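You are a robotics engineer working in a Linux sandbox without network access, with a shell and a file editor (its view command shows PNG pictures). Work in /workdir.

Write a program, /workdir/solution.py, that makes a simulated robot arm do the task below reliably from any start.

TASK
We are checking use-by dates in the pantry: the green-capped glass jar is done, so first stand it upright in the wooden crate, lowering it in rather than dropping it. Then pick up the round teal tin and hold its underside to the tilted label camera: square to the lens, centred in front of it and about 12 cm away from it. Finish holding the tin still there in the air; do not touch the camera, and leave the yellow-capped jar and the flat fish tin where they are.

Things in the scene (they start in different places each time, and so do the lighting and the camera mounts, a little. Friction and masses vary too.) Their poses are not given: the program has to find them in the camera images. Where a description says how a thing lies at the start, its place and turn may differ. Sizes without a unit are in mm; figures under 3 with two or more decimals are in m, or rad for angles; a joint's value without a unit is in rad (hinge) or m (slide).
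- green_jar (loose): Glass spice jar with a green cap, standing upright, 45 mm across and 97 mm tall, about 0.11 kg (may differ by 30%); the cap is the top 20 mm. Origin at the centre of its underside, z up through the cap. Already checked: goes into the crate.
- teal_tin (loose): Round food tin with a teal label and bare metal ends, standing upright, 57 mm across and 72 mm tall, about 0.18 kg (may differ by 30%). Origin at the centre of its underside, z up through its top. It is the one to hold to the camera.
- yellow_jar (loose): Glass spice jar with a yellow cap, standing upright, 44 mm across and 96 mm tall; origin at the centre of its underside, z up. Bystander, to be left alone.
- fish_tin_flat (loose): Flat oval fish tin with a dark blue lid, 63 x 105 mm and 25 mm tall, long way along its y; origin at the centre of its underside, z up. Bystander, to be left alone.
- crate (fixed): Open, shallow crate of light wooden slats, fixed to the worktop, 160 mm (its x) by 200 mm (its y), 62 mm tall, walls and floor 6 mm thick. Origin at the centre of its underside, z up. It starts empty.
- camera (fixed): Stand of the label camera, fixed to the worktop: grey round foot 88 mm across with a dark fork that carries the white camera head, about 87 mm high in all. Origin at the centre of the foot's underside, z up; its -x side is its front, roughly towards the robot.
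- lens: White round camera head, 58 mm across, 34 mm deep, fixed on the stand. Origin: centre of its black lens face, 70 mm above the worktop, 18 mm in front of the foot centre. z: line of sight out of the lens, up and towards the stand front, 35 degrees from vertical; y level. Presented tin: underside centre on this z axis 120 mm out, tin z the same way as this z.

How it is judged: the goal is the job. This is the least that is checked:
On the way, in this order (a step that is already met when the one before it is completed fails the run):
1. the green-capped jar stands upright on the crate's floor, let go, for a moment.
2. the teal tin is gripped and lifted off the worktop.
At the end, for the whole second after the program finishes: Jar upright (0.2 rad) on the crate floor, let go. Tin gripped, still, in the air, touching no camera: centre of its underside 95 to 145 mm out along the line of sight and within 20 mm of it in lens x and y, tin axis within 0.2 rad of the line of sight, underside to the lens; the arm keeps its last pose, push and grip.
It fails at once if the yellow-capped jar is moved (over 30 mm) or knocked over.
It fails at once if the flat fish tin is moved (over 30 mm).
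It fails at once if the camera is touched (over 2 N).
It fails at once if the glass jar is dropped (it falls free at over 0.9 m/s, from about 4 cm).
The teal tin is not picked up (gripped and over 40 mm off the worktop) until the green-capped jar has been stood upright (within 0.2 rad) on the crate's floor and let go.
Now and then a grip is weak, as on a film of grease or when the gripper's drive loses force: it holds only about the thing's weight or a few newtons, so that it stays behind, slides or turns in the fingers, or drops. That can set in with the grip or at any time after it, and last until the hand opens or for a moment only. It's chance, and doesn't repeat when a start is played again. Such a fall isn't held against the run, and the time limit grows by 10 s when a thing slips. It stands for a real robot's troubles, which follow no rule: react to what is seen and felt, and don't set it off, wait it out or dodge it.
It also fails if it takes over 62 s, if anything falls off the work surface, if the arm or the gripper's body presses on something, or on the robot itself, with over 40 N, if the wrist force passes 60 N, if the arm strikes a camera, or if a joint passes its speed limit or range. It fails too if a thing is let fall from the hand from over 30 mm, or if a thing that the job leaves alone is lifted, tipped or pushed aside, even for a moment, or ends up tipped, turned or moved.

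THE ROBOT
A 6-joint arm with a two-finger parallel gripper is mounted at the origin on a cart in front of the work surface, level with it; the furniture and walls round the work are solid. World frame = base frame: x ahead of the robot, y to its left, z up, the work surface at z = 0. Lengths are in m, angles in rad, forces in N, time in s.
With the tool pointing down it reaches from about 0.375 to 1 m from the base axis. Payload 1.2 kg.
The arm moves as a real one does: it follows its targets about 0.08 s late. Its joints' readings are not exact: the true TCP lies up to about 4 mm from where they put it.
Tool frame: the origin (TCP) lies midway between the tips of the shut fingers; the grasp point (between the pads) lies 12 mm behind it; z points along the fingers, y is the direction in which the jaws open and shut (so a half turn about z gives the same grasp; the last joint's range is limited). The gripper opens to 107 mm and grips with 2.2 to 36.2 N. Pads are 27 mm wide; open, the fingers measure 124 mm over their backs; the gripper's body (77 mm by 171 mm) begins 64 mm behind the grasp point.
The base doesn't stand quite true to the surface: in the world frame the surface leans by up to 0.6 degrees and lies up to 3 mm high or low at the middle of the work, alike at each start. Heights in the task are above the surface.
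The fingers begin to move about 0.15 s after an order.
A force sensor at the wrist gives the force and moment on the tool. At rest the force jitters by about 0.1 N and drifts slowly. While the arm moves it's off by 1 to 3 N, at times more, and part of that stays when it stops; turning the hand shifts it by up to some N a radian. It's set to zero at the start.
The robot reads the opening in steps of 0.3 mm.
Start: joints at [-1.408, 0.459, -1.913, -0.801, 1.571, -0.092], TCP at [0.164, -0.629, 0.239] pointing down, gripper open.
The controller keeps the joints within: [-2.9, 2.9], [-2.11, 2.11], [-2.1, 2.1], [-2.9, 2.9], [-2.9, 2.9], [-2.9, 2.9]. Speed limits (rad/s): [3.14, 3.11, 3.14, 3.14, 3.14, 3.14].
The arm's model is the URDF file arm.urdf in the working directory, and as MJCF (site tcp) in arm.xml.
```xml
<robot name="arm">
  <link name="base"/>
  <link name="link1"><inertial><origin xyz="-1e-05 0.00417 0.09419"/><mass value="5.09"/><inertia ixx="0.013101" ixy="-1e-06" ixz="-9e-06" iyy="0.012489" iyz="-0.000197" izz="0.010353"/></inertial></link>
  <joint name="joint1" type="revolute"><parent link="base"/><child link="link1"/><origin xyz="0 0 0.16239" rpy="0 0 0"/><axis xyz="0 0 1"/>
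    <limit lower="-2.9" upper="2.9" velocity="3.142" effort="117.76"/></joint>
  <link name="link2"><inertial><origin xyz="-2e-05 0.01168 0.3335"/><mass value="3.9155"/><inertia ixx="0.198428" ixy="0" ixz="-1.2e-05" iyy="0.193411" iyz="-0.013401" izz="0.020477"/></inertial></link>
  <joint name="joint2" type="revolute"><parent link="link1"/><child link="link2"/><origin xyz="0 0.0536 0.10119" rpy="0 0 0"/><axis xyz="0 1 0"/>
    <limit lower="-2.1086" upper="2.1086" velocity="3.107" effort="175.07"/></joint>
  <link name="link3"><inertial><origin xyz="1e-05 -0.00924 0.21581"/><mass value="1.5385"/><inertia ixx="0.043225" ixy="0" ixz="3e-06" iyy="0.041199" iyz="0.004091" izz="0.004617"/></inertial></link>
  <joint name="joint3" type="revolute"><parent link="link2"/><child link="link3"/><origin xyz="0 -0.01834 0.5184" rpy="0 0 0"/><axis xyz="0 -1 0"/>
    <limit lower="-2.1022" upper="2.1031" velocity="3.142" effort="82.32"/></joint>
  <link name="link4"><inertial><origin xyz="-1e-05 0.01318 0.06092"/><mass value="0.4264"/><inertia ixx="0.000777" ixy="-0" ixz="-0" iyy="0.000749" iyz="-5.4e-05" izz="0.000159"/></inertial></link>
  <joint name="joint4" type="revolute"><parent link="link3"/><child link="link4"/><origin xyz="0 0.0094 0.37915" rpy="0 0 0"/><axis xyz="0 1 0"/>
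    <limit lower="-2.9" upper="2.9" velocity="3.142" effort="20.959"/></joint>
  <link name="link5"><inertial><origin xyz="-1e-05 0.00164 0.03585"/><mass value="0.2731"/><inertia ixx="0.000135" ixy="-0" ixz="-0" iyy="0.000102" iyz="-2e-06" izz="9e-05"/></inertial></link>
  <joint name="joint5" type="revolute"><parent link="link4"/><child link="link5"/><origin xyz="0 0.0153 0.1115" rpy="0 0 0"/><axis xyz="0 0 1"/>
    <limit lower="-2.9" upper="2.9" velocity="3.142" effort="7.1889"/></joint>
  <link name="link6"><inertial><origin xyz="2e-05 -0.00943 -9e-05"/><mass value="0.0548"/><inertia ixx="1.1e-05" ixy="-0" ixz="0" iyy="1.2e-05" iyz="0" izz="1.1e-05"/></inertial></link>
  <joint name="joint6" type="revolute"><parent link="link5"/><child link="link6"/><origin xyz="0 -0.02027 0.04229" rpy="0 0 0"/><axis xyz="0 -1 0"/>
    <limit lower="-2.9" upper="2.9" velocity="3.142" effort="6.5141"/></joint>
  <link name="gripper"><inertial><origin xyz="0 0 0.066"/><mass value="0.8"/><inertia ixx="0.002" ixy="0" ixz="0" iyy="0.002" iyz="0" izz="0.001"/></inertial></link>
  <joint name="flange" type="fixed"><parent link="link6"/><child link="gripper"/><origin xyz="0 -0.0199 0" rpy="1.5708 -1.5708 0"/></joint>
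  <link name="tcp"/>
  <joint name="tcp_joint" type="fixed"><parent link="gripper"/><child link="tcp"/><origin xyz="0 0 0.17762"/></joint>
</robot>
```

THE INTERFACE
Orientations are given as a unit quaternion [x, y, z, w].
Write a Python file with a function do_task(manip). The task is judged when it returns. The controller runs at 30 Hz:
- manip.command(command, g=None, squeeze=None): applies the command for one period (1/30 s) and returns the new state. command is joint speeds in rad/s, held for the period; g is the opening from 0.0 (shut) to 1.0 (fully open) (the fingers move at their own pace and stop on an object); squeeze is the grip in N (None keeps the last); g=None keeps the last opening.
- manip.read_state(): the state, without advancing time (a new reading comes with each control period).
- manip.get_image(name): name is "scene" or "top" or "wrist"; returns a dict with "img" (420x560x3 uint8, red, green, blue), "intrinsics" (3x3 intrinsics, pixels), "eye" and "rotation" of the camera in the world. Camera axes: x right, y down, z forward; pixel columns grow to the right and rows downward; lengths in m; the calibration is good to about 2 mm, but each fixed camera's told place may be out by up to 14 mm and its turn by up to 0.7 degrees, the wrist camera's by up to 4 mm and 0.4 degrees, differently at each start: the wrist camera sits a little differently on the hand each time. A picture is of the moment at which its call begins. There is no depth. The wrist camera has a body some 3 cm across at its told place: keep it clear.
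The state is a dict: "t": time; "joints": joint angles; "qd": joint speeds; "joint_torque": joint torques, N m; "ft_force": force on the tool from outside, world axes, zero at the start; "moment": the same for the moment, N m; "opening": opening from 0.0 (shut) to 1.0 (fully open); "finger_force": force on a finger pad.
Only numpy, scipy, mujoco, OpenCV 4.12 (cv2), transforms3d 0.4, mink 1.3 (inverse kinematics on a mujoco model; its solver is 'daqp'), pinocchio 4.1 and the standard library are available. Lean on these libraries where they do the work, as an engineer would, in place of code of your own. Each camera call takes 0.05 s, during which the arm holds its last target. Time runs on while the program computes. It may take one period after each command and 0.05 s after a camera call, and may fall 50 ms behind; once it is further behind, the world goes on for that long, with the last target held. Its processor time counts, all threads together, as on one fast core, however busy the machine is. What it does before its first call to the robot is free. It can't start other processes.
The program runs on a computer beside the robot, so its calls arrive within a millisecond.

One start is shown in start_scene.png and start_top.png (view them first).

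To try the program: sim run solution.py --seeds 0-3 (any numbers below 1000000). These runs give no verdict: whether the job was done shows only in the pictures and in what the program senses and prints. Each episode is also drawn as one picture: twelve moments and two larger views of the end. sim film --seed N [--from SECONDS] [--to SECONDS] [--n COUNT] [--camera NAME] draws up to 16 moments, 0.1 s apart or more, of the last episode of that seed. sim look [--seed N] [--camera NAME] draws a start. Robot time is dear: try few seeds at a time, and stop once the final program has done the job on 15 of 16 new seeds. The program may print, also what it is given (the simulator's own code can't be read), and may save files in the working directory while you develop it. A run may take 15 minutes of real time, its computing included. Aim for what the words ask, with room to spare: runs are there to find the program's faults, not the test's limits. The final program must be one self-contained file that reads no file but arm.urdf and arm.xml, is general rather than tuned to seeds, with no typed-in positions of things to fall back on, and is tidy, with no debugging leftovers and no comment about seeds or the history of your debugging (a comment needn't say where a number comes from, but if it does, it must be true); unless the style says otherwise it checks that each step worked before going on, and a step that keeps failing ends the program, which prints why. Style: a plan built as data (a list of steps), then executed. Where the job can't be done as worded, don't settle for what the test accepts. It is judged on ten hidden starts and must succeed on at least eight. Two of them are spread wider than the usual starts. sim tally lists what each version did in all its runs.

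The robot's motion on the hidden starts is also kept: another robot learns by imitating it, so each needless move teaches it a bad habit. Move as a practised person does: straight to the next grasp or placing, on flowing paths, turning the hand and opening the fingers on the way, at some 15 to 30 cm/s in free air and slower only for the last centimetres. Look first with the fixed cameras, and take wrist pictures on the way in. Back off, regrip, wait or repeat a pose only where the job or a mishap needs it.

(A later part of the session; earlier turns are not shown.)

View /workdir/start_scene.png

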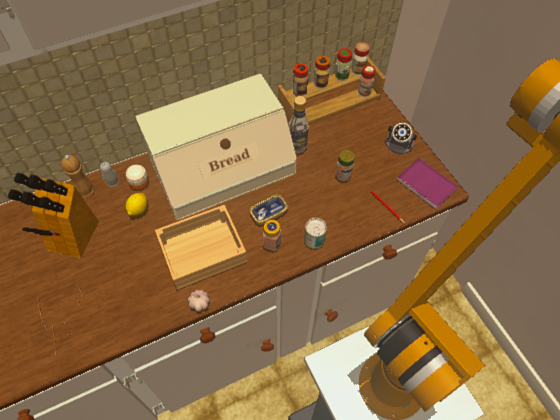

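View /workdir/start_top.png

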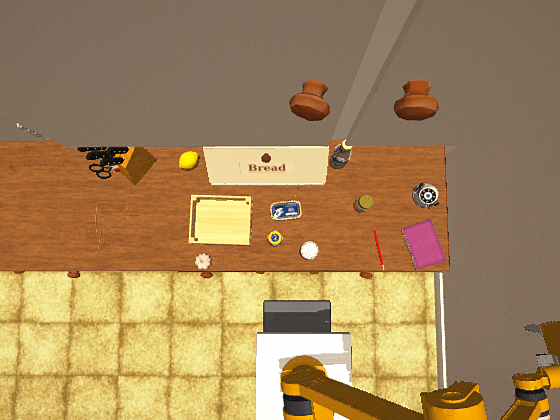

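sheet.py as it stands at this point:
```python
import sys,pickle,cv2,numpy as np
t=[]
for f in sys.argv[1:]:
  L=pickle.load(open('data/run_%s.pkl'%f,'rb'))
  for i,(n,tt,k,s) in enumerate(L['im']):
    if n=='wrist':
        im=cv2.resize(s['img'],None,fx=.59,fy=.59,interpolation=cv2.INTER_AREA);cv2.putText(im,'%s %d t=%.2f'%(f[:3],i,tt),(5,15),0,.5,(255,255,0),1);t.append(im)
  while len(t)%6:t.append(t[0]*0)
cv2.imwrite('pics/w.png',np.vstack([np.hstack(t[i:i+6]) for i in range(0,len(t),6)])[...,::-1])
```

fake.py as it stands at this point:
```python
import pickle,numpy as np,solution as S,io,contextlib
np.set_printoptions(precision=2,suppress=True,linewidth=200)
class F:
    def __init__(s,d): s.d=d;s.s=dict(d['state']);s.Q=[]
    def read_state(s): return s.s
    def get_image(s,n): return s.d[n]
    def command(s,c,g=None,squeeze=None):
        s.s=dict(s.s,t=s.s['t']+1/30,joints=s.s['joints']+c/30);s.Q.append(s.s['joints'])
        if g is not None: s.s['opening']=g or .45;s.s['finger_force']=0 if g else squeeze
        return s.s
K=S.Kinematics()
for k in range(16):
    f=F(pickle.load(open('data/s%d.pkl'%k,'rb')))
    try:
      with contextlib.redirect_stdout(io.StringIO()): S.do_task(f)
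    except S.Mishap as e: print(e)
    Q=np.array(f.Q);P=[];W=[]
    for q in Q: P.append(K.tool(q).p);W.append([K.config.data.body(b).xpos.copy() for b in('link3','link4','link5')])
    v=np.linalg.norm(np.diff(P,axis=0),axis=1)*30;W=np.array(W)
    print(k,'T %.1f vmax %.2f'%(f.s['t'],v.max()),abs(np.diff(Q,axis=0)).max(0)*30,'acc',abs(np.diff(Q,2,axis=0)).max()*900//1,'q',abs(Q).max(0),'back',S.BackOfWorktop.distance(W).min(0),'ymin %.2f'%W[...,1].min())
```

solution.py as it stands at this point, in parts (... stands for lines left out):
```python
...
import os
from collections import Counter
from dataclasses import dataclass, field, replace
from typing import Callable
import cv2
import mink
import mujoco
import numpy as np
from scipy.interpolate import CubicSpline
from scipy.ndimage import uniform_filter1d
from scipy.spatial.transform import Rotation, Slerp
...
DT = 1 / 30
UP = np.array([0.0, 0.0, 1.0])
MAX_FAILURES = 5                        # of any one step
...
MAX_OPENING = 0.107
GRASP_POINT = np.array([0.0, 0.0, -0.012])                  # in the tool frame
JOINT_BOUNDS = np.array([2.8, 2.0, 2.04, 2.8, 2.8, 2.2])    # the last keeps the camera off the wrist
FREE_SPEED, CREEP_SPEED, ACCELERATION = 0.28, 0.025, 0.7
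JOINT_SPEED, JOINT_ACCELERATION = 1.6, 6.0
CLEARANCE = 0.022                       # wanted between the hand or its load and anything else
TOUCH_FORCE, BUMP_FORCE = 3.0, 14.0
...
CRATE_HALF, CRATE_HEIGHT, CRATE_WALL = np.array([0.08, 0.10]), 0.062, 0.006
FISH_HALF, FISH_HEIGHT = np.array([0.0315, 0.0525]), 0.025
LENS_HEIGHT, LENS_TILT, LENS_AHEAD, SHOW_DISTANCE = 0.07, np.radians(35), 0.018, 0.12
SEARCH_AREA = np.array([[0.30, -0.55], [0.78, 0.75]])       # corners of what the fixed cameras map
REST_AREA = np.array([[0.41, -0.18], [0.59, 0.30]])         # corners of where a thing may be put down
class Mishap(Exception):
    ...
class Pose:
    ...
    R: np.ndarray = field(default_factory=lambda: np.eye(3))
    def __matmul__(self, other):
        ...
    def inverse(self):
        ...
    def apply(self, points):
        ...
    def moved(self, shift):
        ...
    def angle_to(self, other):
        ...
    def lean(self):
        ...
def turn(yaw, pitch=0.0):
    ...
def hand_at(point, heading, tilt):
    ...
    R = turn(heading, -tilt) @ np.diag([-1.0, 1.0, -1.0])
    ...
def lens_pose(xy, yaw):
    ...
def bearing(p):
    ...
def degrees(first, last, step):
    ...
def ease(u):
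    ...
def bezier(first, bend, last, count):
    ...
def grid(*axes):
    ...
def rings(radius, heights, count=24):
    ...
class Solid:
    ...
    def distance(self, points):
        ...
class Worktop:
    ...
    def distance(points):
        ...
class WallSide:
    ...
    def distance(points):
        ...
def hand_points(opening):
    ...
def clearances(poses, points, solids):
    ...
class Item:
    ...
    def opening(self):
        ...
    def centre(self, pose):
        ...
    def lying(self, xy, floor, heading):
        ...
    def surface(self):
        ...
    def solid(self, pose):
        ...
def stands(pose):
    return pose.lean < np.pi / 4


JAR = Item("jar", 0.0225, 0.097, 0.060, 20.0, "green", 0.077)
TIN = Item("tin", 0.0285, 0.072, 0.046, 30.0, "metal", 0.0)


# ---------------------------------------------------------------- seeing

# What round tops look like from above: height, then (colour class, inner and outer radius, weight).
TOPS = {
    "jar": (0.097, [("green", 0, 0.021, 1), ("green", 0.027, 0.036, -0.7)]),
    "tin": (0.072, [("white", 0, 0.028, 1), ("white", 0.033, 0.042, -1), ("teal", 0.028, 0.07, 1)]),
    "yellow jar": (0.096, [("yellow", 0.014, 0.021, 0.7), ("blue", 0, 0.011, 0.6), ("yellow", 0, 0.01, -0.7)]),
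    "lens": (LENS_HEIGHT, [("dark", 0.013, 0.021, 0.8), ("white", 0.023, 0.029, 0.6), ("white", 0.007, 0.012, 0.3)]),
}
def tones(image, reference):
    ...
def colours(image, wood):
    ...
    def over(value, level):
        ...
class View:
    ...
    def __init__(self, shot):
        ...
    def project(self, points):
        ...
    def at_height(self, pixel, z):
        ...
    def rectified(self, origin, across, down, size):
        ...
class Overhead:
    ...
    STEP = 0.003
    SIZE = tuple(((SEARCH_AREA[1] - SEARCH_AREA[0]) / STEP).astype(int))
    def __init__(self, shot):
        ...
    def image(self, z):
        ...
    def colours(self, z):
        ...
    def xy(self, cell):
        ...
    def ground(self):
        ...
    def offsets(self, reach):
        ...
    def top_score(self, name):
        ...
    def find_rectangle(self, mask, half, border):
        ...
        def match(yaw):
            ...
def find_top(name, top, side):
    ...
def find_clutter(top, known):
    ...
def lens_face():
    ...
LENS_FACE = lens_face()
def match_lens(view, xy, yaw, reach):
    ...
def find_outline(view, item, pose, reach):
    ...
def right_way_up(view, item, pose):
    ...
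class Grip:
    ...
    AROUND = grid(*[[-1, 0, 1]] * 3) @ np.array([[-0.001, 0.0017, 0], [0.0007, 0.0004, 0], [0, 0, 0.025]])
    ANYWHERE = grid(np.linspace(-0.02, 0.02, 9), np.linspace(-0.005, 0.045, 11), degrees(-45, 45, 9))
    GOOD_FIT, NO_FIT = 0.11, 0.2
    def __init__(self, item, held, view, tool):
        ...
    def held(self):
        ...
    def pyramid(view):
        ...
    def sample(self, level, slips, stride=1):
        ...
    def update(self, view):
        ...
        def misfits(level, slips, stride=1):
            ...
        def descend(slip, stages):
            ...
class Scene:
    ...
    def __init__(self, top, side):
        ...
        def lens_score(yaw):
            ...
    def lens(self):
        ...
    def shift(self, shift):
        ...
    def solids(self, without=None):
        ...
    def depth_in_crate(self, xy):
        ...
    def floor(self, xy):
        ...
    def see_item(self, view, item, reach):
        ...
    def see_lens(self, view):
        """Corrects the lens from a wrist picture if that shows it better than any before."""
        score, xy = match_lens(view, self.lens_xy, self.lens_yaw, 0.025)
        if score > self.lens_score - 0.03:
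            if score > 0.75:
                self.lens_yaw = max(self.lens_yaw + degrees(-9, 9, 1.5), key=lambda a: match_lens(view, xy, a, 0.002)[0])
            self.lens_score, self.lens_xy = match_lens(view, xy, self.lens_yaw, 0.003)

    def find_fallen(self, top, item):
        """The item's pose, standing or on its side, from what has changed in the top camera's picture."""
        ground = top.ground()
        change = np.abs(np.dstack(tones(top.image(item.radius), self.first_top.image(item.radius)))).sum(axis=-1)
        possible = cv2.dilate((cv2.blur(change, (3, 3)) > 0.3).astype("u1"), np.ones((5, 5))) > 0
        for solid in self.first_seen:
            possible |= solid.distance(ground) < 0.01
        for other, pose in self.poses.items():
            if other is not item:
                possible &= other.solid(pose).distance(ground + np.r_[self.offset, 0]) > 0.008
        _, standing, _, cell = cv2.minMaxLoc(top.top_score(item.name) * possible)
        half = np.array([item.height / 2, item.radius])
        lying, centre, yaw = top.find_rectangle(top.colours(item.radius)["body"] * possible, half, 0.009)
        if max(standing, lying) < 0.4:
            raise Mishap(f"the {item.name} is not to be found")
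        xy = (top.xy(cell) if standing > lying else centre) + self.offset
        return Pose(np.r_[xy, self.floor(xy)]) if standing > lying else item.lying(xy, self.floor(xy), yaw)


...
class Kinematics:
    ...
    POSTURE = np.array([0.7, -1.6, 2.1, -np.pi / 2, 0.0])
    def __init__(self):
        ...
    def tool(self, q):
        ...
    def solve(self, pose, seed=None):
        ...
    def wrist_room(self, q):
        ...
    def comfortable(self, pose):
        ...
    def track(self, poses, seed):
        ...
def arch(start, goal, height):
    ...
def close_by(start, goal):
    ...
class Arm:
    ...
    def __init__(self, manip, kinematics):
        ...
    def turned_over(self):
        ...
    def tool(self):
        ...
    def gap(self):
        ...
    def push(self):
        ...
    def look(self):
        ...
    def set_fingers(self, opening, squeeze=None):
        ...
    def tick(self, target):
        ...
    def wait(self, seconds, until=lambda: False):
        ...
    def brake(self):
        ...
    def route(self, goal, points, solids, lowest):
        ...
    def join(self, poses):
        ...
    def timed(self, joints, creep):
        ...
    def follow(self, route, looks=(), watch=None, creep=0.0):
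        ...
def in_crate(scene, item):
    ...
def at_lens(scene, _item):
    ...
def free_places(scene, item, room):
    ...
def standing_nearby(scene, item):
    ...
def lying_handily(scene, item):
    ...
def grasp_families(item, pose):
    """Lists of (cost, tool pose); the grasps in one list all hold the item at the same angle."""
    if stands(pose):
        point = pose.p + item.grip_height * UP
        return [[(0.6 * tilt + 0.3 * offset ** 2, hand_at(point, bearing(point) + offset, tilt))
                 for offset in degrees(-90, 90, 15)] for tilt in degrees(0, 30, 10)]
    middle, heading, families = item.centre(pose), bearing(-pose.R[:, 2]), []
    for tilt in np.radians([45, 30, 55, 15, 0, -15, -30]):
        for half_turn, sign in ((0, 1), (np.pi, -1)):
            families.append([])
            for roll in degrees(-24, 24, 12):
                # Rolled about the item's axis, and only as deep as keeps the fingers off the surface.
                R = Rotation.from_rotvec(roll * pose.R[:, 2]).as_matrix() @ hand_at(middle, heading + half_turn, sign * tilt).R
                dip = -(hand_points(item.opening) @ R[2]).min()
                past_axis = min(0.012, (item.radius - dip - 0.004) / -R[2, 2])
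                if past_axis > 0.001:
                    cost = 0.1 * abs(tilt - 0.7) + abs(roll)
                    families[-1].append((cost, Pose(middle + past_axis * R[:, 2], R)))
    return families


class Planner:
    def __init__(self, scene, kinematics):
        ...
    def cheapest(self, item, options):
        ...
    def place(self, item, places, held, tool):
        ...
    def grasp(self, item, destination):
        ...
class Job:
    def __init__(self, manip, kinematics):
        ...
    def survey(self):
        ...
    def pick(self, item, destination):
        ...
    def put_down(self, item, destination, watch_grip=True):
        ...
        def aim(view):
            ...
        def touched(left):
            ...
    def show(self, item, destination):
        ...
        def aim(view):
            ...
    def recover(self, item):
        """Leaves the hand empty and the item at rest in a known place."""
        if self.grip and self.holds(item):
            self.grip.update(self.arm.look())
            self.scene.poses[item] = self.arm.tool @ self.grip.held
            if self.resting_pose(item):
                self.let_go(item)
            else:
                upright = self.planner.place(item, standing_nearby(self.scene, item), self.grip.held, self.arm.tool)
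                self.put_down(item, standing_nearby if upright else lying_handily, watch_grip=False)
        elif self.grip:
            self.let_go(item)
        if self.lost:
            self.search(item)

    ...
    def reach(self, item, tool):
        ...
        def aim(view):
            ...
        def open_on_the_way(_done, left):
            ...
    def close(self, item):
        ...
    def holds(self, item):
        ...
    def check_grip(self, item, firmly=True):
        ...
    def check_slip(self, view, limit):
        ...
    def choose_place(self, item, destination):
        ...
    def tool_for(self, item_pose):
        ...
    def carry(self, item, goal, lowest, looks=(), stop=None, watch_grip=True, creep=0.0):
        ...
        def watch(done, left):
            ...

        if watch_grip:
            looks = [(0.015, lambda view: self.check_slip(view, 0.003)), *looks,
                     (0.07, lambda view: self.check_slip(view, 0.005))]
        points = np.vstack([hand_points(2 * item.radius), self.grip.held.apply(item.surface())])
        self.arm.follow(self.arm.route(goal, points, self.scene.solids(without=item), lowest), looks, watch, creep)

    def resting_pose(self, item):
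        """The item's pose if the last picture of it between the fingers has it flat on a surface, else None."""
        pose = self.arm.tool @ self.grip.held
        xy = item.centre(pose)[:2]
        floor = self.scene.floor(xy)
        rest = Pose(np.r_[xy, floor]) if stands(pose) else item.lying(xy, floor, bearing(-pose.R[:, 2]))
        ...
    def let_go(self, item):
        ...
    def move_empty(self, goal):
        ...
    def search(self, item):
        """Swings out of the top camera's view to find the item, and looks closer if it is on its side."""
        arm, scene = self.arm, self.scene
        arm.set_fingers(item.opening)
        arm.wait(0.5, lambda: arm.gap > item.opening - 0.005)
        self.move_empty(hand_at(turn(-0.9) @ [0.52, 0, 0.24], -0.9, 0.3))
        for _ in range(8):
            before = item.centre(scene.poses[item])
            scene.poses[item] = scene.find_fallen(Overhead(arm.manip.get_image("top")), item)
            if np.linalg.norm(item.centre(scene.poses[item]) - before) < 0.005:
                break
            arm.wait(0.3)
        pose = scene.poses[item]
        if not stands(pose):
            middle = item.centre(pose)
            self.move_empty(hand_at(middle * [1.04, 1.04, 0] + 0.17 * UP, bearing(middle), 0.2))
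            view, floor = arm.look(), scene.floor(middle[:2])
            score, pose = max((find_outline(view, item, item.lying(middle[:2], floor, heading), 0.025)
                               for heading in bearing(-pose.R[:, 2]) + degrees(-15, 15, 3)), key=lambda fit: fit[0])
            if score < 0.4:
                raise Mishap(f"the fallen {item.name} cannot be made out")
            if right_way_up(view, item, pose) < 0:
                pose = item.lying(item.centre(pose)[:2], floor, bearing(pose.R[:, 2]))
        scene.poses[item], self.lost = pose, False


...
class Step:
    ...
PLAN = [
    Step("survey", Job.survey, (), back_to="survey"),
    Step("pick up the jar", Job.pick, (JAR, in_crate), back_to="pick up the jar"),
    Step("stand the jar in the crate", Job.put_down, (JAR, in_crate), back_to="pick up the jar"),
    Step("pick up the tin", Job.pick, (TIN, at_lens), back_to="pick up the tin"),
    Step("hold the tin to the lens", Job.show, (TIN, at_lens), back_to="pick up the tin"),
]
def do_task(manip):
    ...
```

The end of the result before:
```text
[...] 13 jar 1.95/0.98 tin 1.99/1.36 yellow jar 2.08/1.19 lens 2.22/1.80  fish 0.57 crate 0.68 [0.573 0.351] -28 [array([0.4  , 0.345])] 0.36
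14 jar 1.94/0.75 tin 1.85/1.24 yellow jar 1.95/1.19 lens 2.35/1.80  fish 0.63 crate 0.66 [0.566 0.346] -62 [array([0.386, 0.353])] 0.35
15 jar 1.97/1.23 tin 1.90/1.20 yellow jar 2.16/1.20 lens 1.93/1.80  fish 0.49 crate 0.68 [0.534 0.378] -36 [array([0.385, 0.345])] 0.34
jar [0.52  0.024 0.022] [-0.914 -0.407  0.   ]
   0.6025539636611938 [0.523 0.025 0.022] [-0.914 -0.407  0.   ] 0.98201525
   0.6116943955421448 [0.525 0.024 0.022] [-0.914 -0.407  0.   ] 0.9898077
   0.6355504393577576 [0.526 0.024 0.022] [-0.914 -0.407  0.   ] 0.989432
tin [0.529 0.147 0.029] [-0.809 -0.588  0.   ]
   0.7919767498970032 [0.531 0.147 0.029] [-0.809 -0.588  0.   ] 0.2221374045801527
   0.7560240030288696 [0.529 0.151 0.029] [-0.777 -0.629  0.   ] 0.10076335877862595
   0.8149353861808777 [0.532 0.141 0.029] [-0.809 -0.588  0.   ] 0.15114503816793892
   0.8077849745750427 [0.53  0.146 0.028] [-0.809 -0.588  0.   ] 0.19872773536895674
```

```bash
cd /workdir; python3 - <<'E'
s=open('solution.py').read()
s=s.replace('''    "lens": (LENS_HEIGHT, [("dark", 0.013, 0.021, 0.8), ("white", 0.023, 0.029, 0.6), ("white", 0.007, 0.012, 0.3)]),''','''    "lens": (LENS_HEIGHT, [("dark", 0.013, 0.023, 1), ("blue", 0.013, 0.029, -0.7), ("dark", 0.025, 0.029, -0.4),
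                           ("white", 0.025, 0.029, 0.4), ("white", 0.007, 0.012, 0.4), ("blue", 0, 0.005, 0.3)]),''')
open('solution.py','w').write(s)
import solution as S,pickle,numpy as np
for k in range(16):
    d=pickle.load(open('data/s%d.pkl'%k,'rb'));top,side=[S.Overhead(d[n]) for n in('top','scene')]
    a=top.top_score('lens')+S.cv2.dilate(side.top_score('lens'),np.ones((29,29)));_,m,_,p=S.cv2.minMaxLoc(a);S.cv2.circle(a,p,24,0,-1);print('%.2f/%.2f'%(m,a.max()),round(np.degrees(S.Scene(top,side).lens_yaw)),end=' | ')
E
cat > mk.sh <<'E'
cat solution.py log.py > dev.py
cat >> dev.py <<'X'
_task=do_task
_N=[]
def _wrap(cls,name,fmt):
    f=getattr(cls,name)
    def g(s,*a,**k):
        r=f(s,*a,**k);_N.append(fmt(s,r,a));return r
    setattr(cls,name,g)
_wrap(Grip,'update',lambda s,r,a:'slip %.1f'%(r*1e3))
_wrap(Scene,'see_item',lambda s,r,a:'%s %s %s'%(a[1].name,r,(s.poses[a[1]].p[:2]*1e3).round()))
_wrap(Scene,'see_lens',lambda s,r,a:'lens %.2f %s %.1f'%(s.lens_score,(s.lens_xy*1e3).round(),np.degrees(s.lens_yaw)))
_wrap(Scene,'find_fallen',lambda s,r,a:'fallen %s %s'%(r.p.round(3),r.R[:,2].round(2)))
_wrap(Job,'resting_pose',lambda s,r,a:'rest %s z%.1f lean%.2f'%(r is not None,(s.arm.tool@s.grip.held).p[2]*1e3,(s.arm.tool@s.grip.held).lean))
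_wrap(Job,'close',lambda s,r,a:'gap %.1f'%(s.arm.gap*1e3))
def do_task(m):
    np.set_printoptions(precision=4,suppress=True)
    r=Rec(INJECT(m) if 'INJECT' in globals() else m)
    try: _task(r)
    finally: print(' | '.join(_N));r.save()
X
E
sh mk.sh; sim run dev.py --seeds 4-9
```

```text
2.89/1.77 -38 | 3.19/1.62 -50 | 2.88/1.73 -31 | 3.01/1.76 -43 | 2.71/1.77 -32 | 2.99/1.71 -46 | 2.96/1.61 -46 | 3.11/1.62 -46 | 3.14/1.76 -31 | 3.10/1.65 -56 | 3.07/1.60 -52 | 2.99/1.84 -41 | 3.04/1.74 -31 | 3.03/1.71 -28 | 3.21/1.60 -62 | 2.44/1.70 -36 | seed 4: ran (17.33 s, 0.2 s of it while the program computed)
  peaks (forces smoothed over 0.04 s; joint_speed as a share of its limit): {'wrist_N': 8.46, 'joint_speed': 0.52}
  printed:
    16.0 s: done
    jar True [478.  46.] | jar True [478.  46.] | gap 43.8 | slip 0.0 | slip 0.0 | slip 0.0 | slip 0.0 | slip 0.0 | rest True z7.0 lean0.00 | tin True [ 434. -103.] | tin True [ 433. -103.] | gap 57.1 | slip 0.0 | slip 0.0 | slip 0.0 | lens 0.50 [ 661. -269.] -46.1 | slip 0.0 | lens 0.50 [ 661. -269.] -46.1 | slip 0.0 | lens 0.61 [ 671. -271.] -46.1 | slip 0.0 | lens 0.67 [ 670. -272.] -46.1 | slip 0.0
    LOG data/run_252ad9.pkl
seed 5: ran (15.89 s, 0.28 s of it while the program computed)
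  peaks (forces smoothed over 0.04 s; joint_speed as a share of its limit): {'wrist_N': 9.95, 'joint_speed': 0.52}
  printed:
    14.5 s: done
    jar True [ 469. -124.] | jar True [ 469. -124.] | gap 44.4 | slip 0.0 | slip 0.0 | slip 0.0 | slip 0.0 | slip 0.0 | rest True z6.6 lean0.00 | tin True [561. -36.] | tin True [561. -36.] | gap 57.1 | slip 0.0 | slip 0.0 | slip 0.0 | lens 0.84 [ 603. -221.] -32.5 | slip 0.0 | lens 0.85 [ 603. -221.] -32.5 | slip 0.0 | lens 0.85 [ 603. -221.] -34.0 | slip 0.0
    LOG data/run_13ff07.pkl
seed 6: ran (16.87 s, 0.28 s of it while the program computed)
  peaks (forces smoothed over 0.04 s; joint_speed as a share of its limit): {'wrist_N': 10.98, 'joint_speed': 0.51}
  printed:
    15.5 s: done
    jar True [ 523. -147.] | jar True [ 523. -147.] | gap 43.8 | slip 0.0 | slip 0.0 | slip 0.0 | slip 0.0 | slip 0.0 | rest True z6.7 lean0.00 | tin True [558.  91.] | tin True [558.  92.] | gap 57.1 | slip 0.0 | slip 0.0 | slip 0.0 | lens 0.87 [ 605. -236.] -44.1 | slip 0.0 | lens 0.87 [ 605. -234.] -42.6 | slip 0.0 | lens 0.90 [ 603. -231.] -42.6 | slip 0.0
    LOG data/run_3f9e7d.pkl
seed 7: ran (17.57 s, 0.29 s of it while the program computed)
  peaks (forces smoothed over 0.04 s; joint_speed as a share of its limit): {'wrist_N': 10.13, 'joint_speed': 0.52}
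  printed:
    16.2 s: done
    jar True [499. -91.] | jar True [500. -92.] | gap 44.4 | slip 0.0 | slip 0.0 | slip 1.5 | slip 0.6 | slip 1.5 | rest True z6.0 lean0.00 | tin True [579.  38.] | tin True [578.  38.] | gap 57.1 | slip 0.0 | slip 0.0 | slip 0.0 | lens 0.86 [ 671. -275.] -43.1 | slip 0.0 | lens 0.88 [ 670. -273.] -44.6 | slip 0.0 | lens 0.88 [ 668. -271.] -43.1 | slip 0.0
    LOG data/run_aa166f.pkl
seed 8: ran (16.38 s, 0.23 s of it while the program computed)
  peaks (forces smoothed over 0.04 s; joint_speed as a share of its limit): {'wrist_N': 9.73, 'joint_speed': 0.52}
  printed:
    15.0 s: done
    jar True [431.  -6.] | jar True [431.  -7.] | gap 44.1 | slip 0.0 | slip 0.0 | slip 0.0 | slip 0.0 | slip 0.8 | rest True z6.3 lean0.00 | tin True [572. -10.] | tin True [571.  -9.] | gap 57.1 | slip 0.0 | slip 0.0 | slip 0.0 | lens 0.68 [ 650. -253.] -56.1 | slip 0.0 | lens 0.87 [ 649. -250.] -56.1 | slip 0.0 | lens 0.86 [ 648. -246.] -56.1 | slip 0.0
    LOG data/run_99730e.pkl
seed 9: ran (17.46 s, 0.38 s of it while the program computed)
  peaks (forces smoothed over 0.04 s; joint_speed as a share of its limit): {'wrist_N': 12.52, 'joint_speed': 0.52}
  printed:
    16.1 s: done
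    jar True [436. 171.] | jar True [436. 170.] | gap 43.5 | slip 0.0 | slip 0.0 | slip 0.0 | slip 0.0 | slip 0.0 | rest True z7.0 lean0.00 | tin True [576.  39.] | tin True [576.  40.] | gap 57.1 | slip 0.0 | slip 0.0 | slip 0.0 | lens 0.89 [ 620. -301.] -31.1 | slip 0.0 | lens 0.91 [ 619. -299.] -31.1 | slip 0.0 | lens 0.91 [ 619. -299.] -31.1 | slip 0.0
    LOG data/run_6236de.pkl
seed 4 drawn, picture: /workdir/pics/film_35_4.png
seed 5 drawn, picture: /workdir/pics/film_35_5.png
seed 6 drawn, picture: /workdir/pics/film_35_6.png
seed 7 drawn, picture: /workdir/pics/film_35_7.png
seed 8 drawn, picture: /workdir/pics/film_35_8.png
seed 9 drawn, picture: /workdir/pics/film_35_9.png
6 run
```

```bash
cd /workdir; cat > ends.py <<'E'
import sys,cv2,numpy as np
t=[cv2.resize(cv2.imread(f)[675:],None,fx=.8,fy=.8,interpolation=cv2.INTER_AREA) for f in sys.argv[1:]]
for im,f in zip(t,sys.argv[1:]):cv2.putText(im,f[5:],(150,20),0,.6,(255,255,255),2)
if len(t)%2:t.append(t[0]*0)
cv2.imwrite('pics/e.png',np.vstack([np.hstack(t[i:i+2]) for i in range(0,len(t),2)]))
E
python3 ends.py pics/film_35_*; python3 sheet.py 252ad9 6236de
```

View /workdir/pics/e.png

View /workdir/pics/w.png

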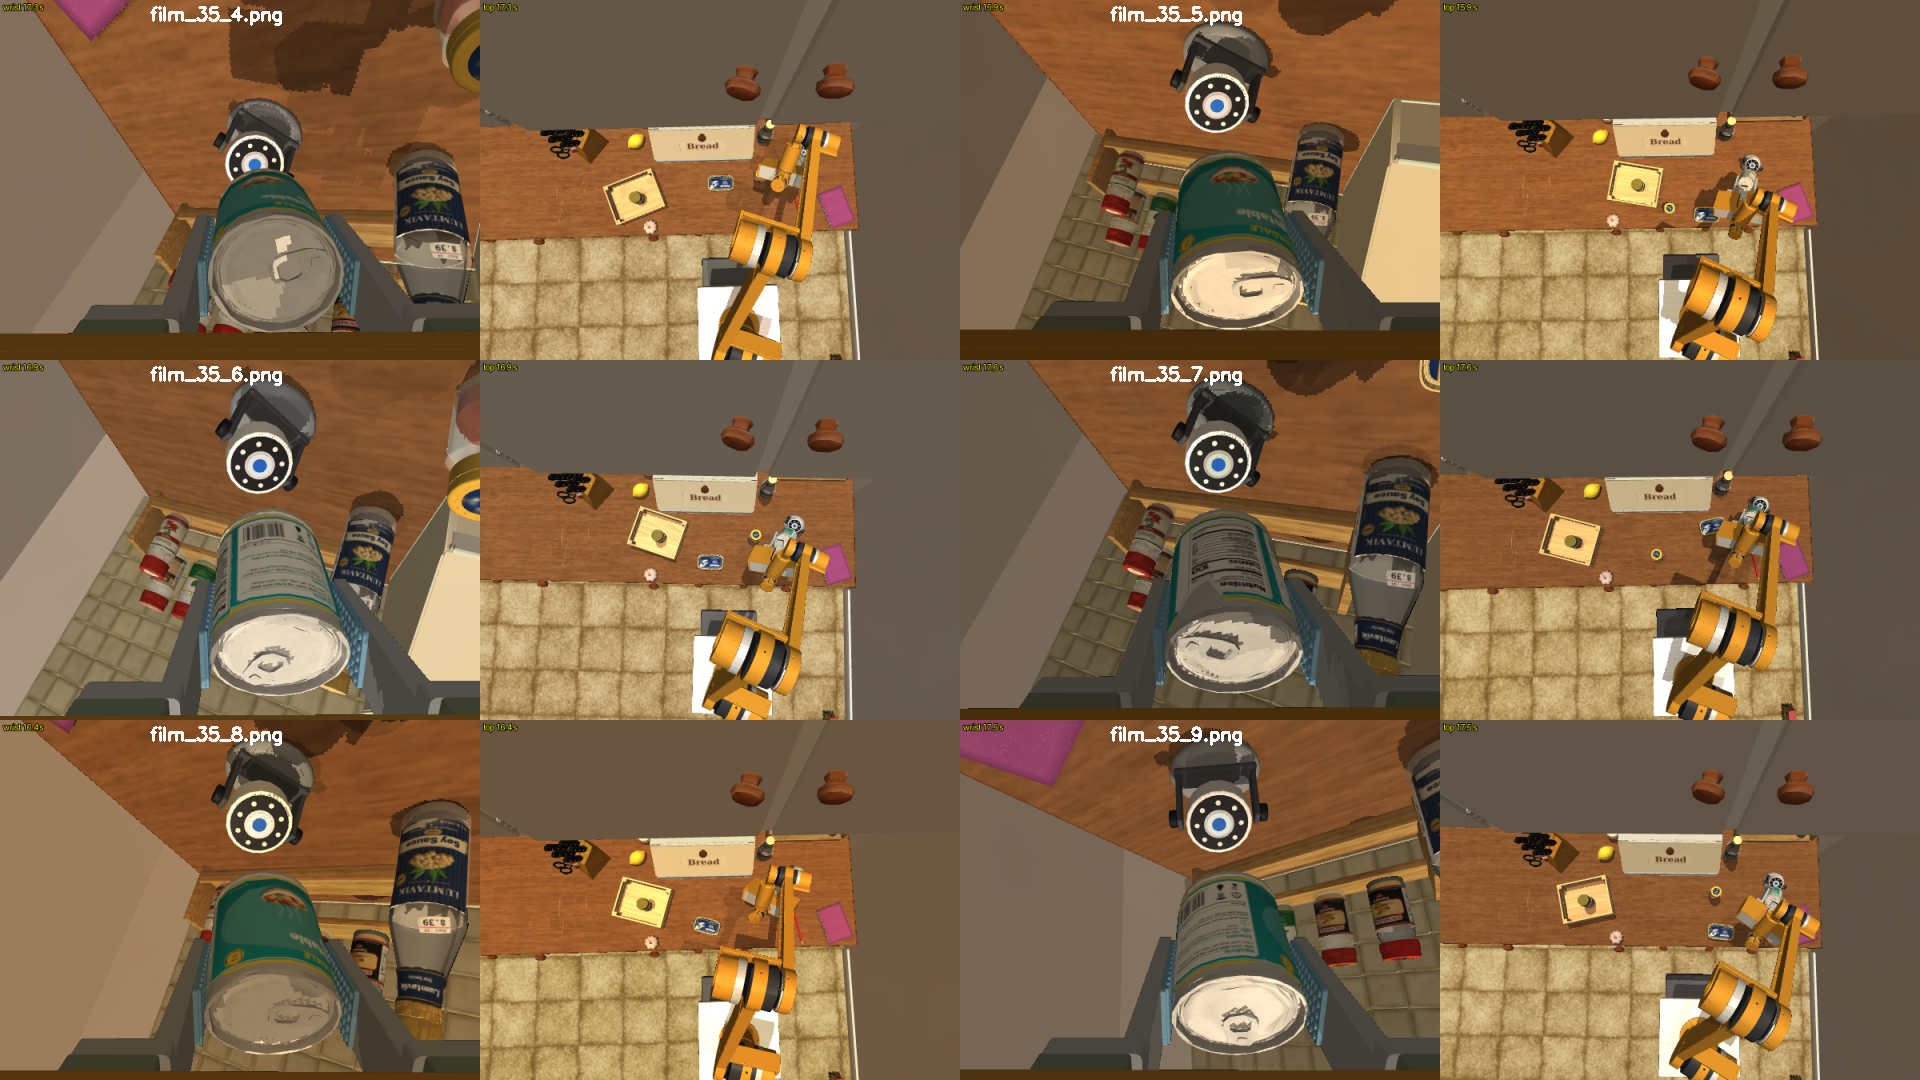

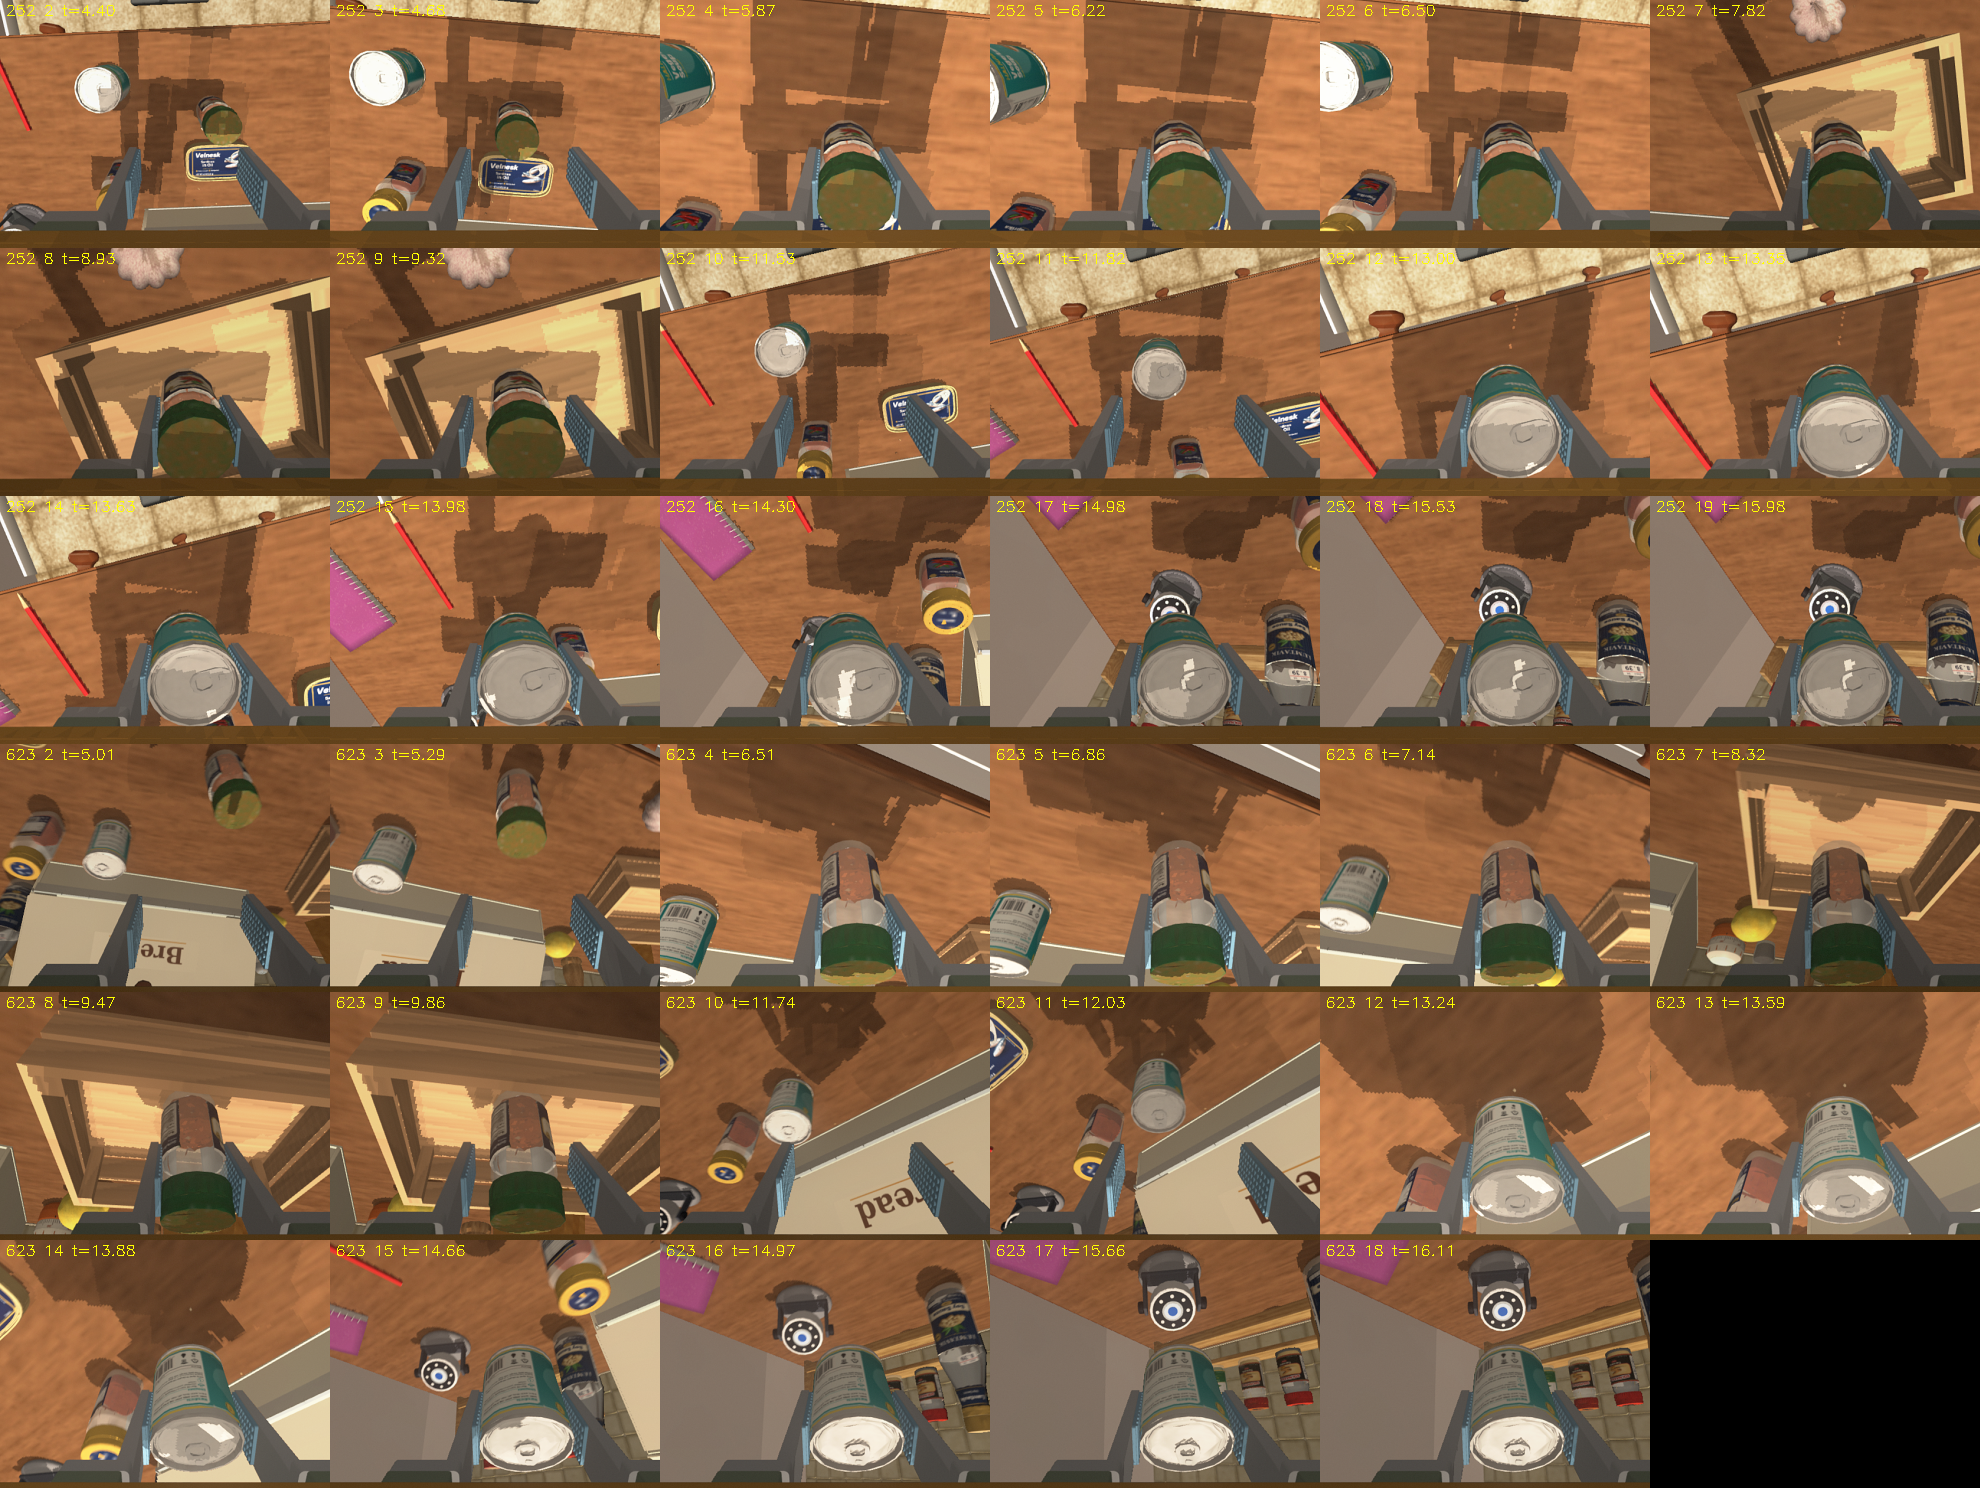

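```bash
cd /workdir; python3 - <<'E'
s=open('solution.py').read()
s=s.replace('''        return [[(0.6 * tilt + 0.3 * offset ** 2, hand_at(point, bearing(point) + offset, tilt))
                 for offset in degrees(-90, 90, 15)] for tilt in degrees(0, 30, 10)]''','''        # A leaning hand keeps the wrist off the wall side and lets its camera see past the item.
        return [[(0.8 * abs(tilt - 0.35) + 0.3 * offset ** 2, hand_at(point, bearing(point) + offset, tilt))
                 for offset in degrees(-90, 90, 15)] for tilt in np.radians([20, 30, 10, 0])]''')
open('solution.py','w').write(s)
E
cat > inj.py <<'E'
class INJECT:
    """faults: (grip number, delay s, kind, duration s)"""
    def __init__(s,m): s.m=m;s.n=0;s.t0=None;s.last=m.read_state();s.w=0
    def read_state(s): return s.m.read_state()
    def get_image(s,n): return s.m.get_image(n)
    def command(s,c,g=None,squeeze=None):
        t=s.last['t'];kind=None
        if g: s.t0=None
        elif g==0 and s.t0 is None and s.last['finger_force']>10 and s.last['opening']>.3: s.t0=t;s.n+=1;s.w=s.last['opening']
        if s.t0 is not None:
            for n,d,k,dur in FAULTS:
                if n==s.n and d<=t-s.t0<d+dur: kind=k
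        sq=squeeze
        if kind=='loose': g=s.w+.006
        if kind=='weak': squeeze=2.2
        r=s.last=s.m.command(c,g=g,squeeze=squeeze)
        if s.t0 is not None and any(n==s.n and k=='loose' and d<=t-s.t0<d+dur+.4 for n,d,k,dur in FAULTS): r=dict(r,finger_force=sq)
        return r
E
cat > inj.sh <<'E'
# name faults seeds
sh mk.sh; cat dev.py inj.py > $1.py; echo "FAULTS=$2" >> $1.py; sim run $1.py --seeds $3
E
sh inj.sh fa "[(1,0,'loose',9),(3,0,'loose',9),(4,1.2,'weak',9)]" 10; sh inj.sh fb "[(1,.62,'loose',.07),(3,1.2,'loose',.4)]" 11,12
```

```text
seed 10: ran (16.59 s, 0.26 s of it while the program computed)
  peaks (forces smoothed over 0.04 s; joint_speed as a share of its limit): {'wrist_N': 2.95, 'joint_speed': 0.52}
  printed:
    15.2 s: done
    jar True [591. 143.] | jar True [591. 144.] | gap 44.4 | slip 0.0 | slip 0.0 | slip 0.0 | slip 1.5 | slip 0.6 | rest True z7.2 lean0.00 | tin True [464. -42.] | tin True [464. -42.] | gap 57.1 | slip 0.0 | slip 0.0 | lens 0.81 [ 654. -153.] -50.5 | slip 0.0 | lens 0.81 [ 654. -153.] -50.5 | slip 0.0 | lens 0.89 [ 652. -154.] -50.5 | slip 0.0
    LOG data/run_5e62c1.pkl
seed 10 drawn, picture: /workdir/pics/film_36_10.png
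1 run
seed 11: ran (16.24 s, 0.23 s of it while the program computed)
  peaks (forces smoothed over 0.04 s; joint_speed as a share of its limit): {'wrist_N': 11.4, 'joint_speed': 0.52}
  printed:
    14.9 s: done
    jar True [514.  25.] | jar True [513.  22.] | gap 44.4 | slip 0.0 | slip 0.0 | slip 0.0 | slip 0.8 | slip 0.0 | rest True z6.3 lean0.00 | tin True [415. 159.] | tin True [415. 162.] | gap 57.1 | slip 0.0 | slip 0.0 | slip 0.0 | lens 0.64 [ 669. -199.] -41.3 | slip 0.0 | lens 0.71 [ 666. -197.] -41.3 | slip 0.0 | lens 0.84 [ 662. -193.] -41.3 | slip 0.0
    LOG data/run_45f392.pkl
seed 12: ran (16.61 s, 0.23 s of it while the program computed)
  peaks (forces smoothed over 0.04 s; joint_speed as a share of its limit): {'wrist_N': 10.19, 'joint_speed': 0.52}
  printed:
    15.3 s: done
    jar True [497.  23.] | jar True [497.  23.] | gap 44.1 | slip 0.0 | slip 0.0 | slip 1.8 | slip 0.0 | slip 2.8 | rest True z4.9 lean0.01 | tin True [437. 191.] | tin True [437. 192.] | gap 57.1 | slip 0.0 | slip 0.0 | slip 0.0 | lens 0.87 [ 597. -183.] -31.0 | slip 0.0 | lens 0.91 [ 596. -181.] -29.5 | slip 0.0 | lens 0.91 [ 595. -180.] -29.5 | slip 0.0
    LOG data/run_abcf96.pkl
seed 11 drawn, picture: /workdir/pics/film_38_11.png
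seed 12 drawn, picture: /workdir/pics/film_38_12.png
2 run
```

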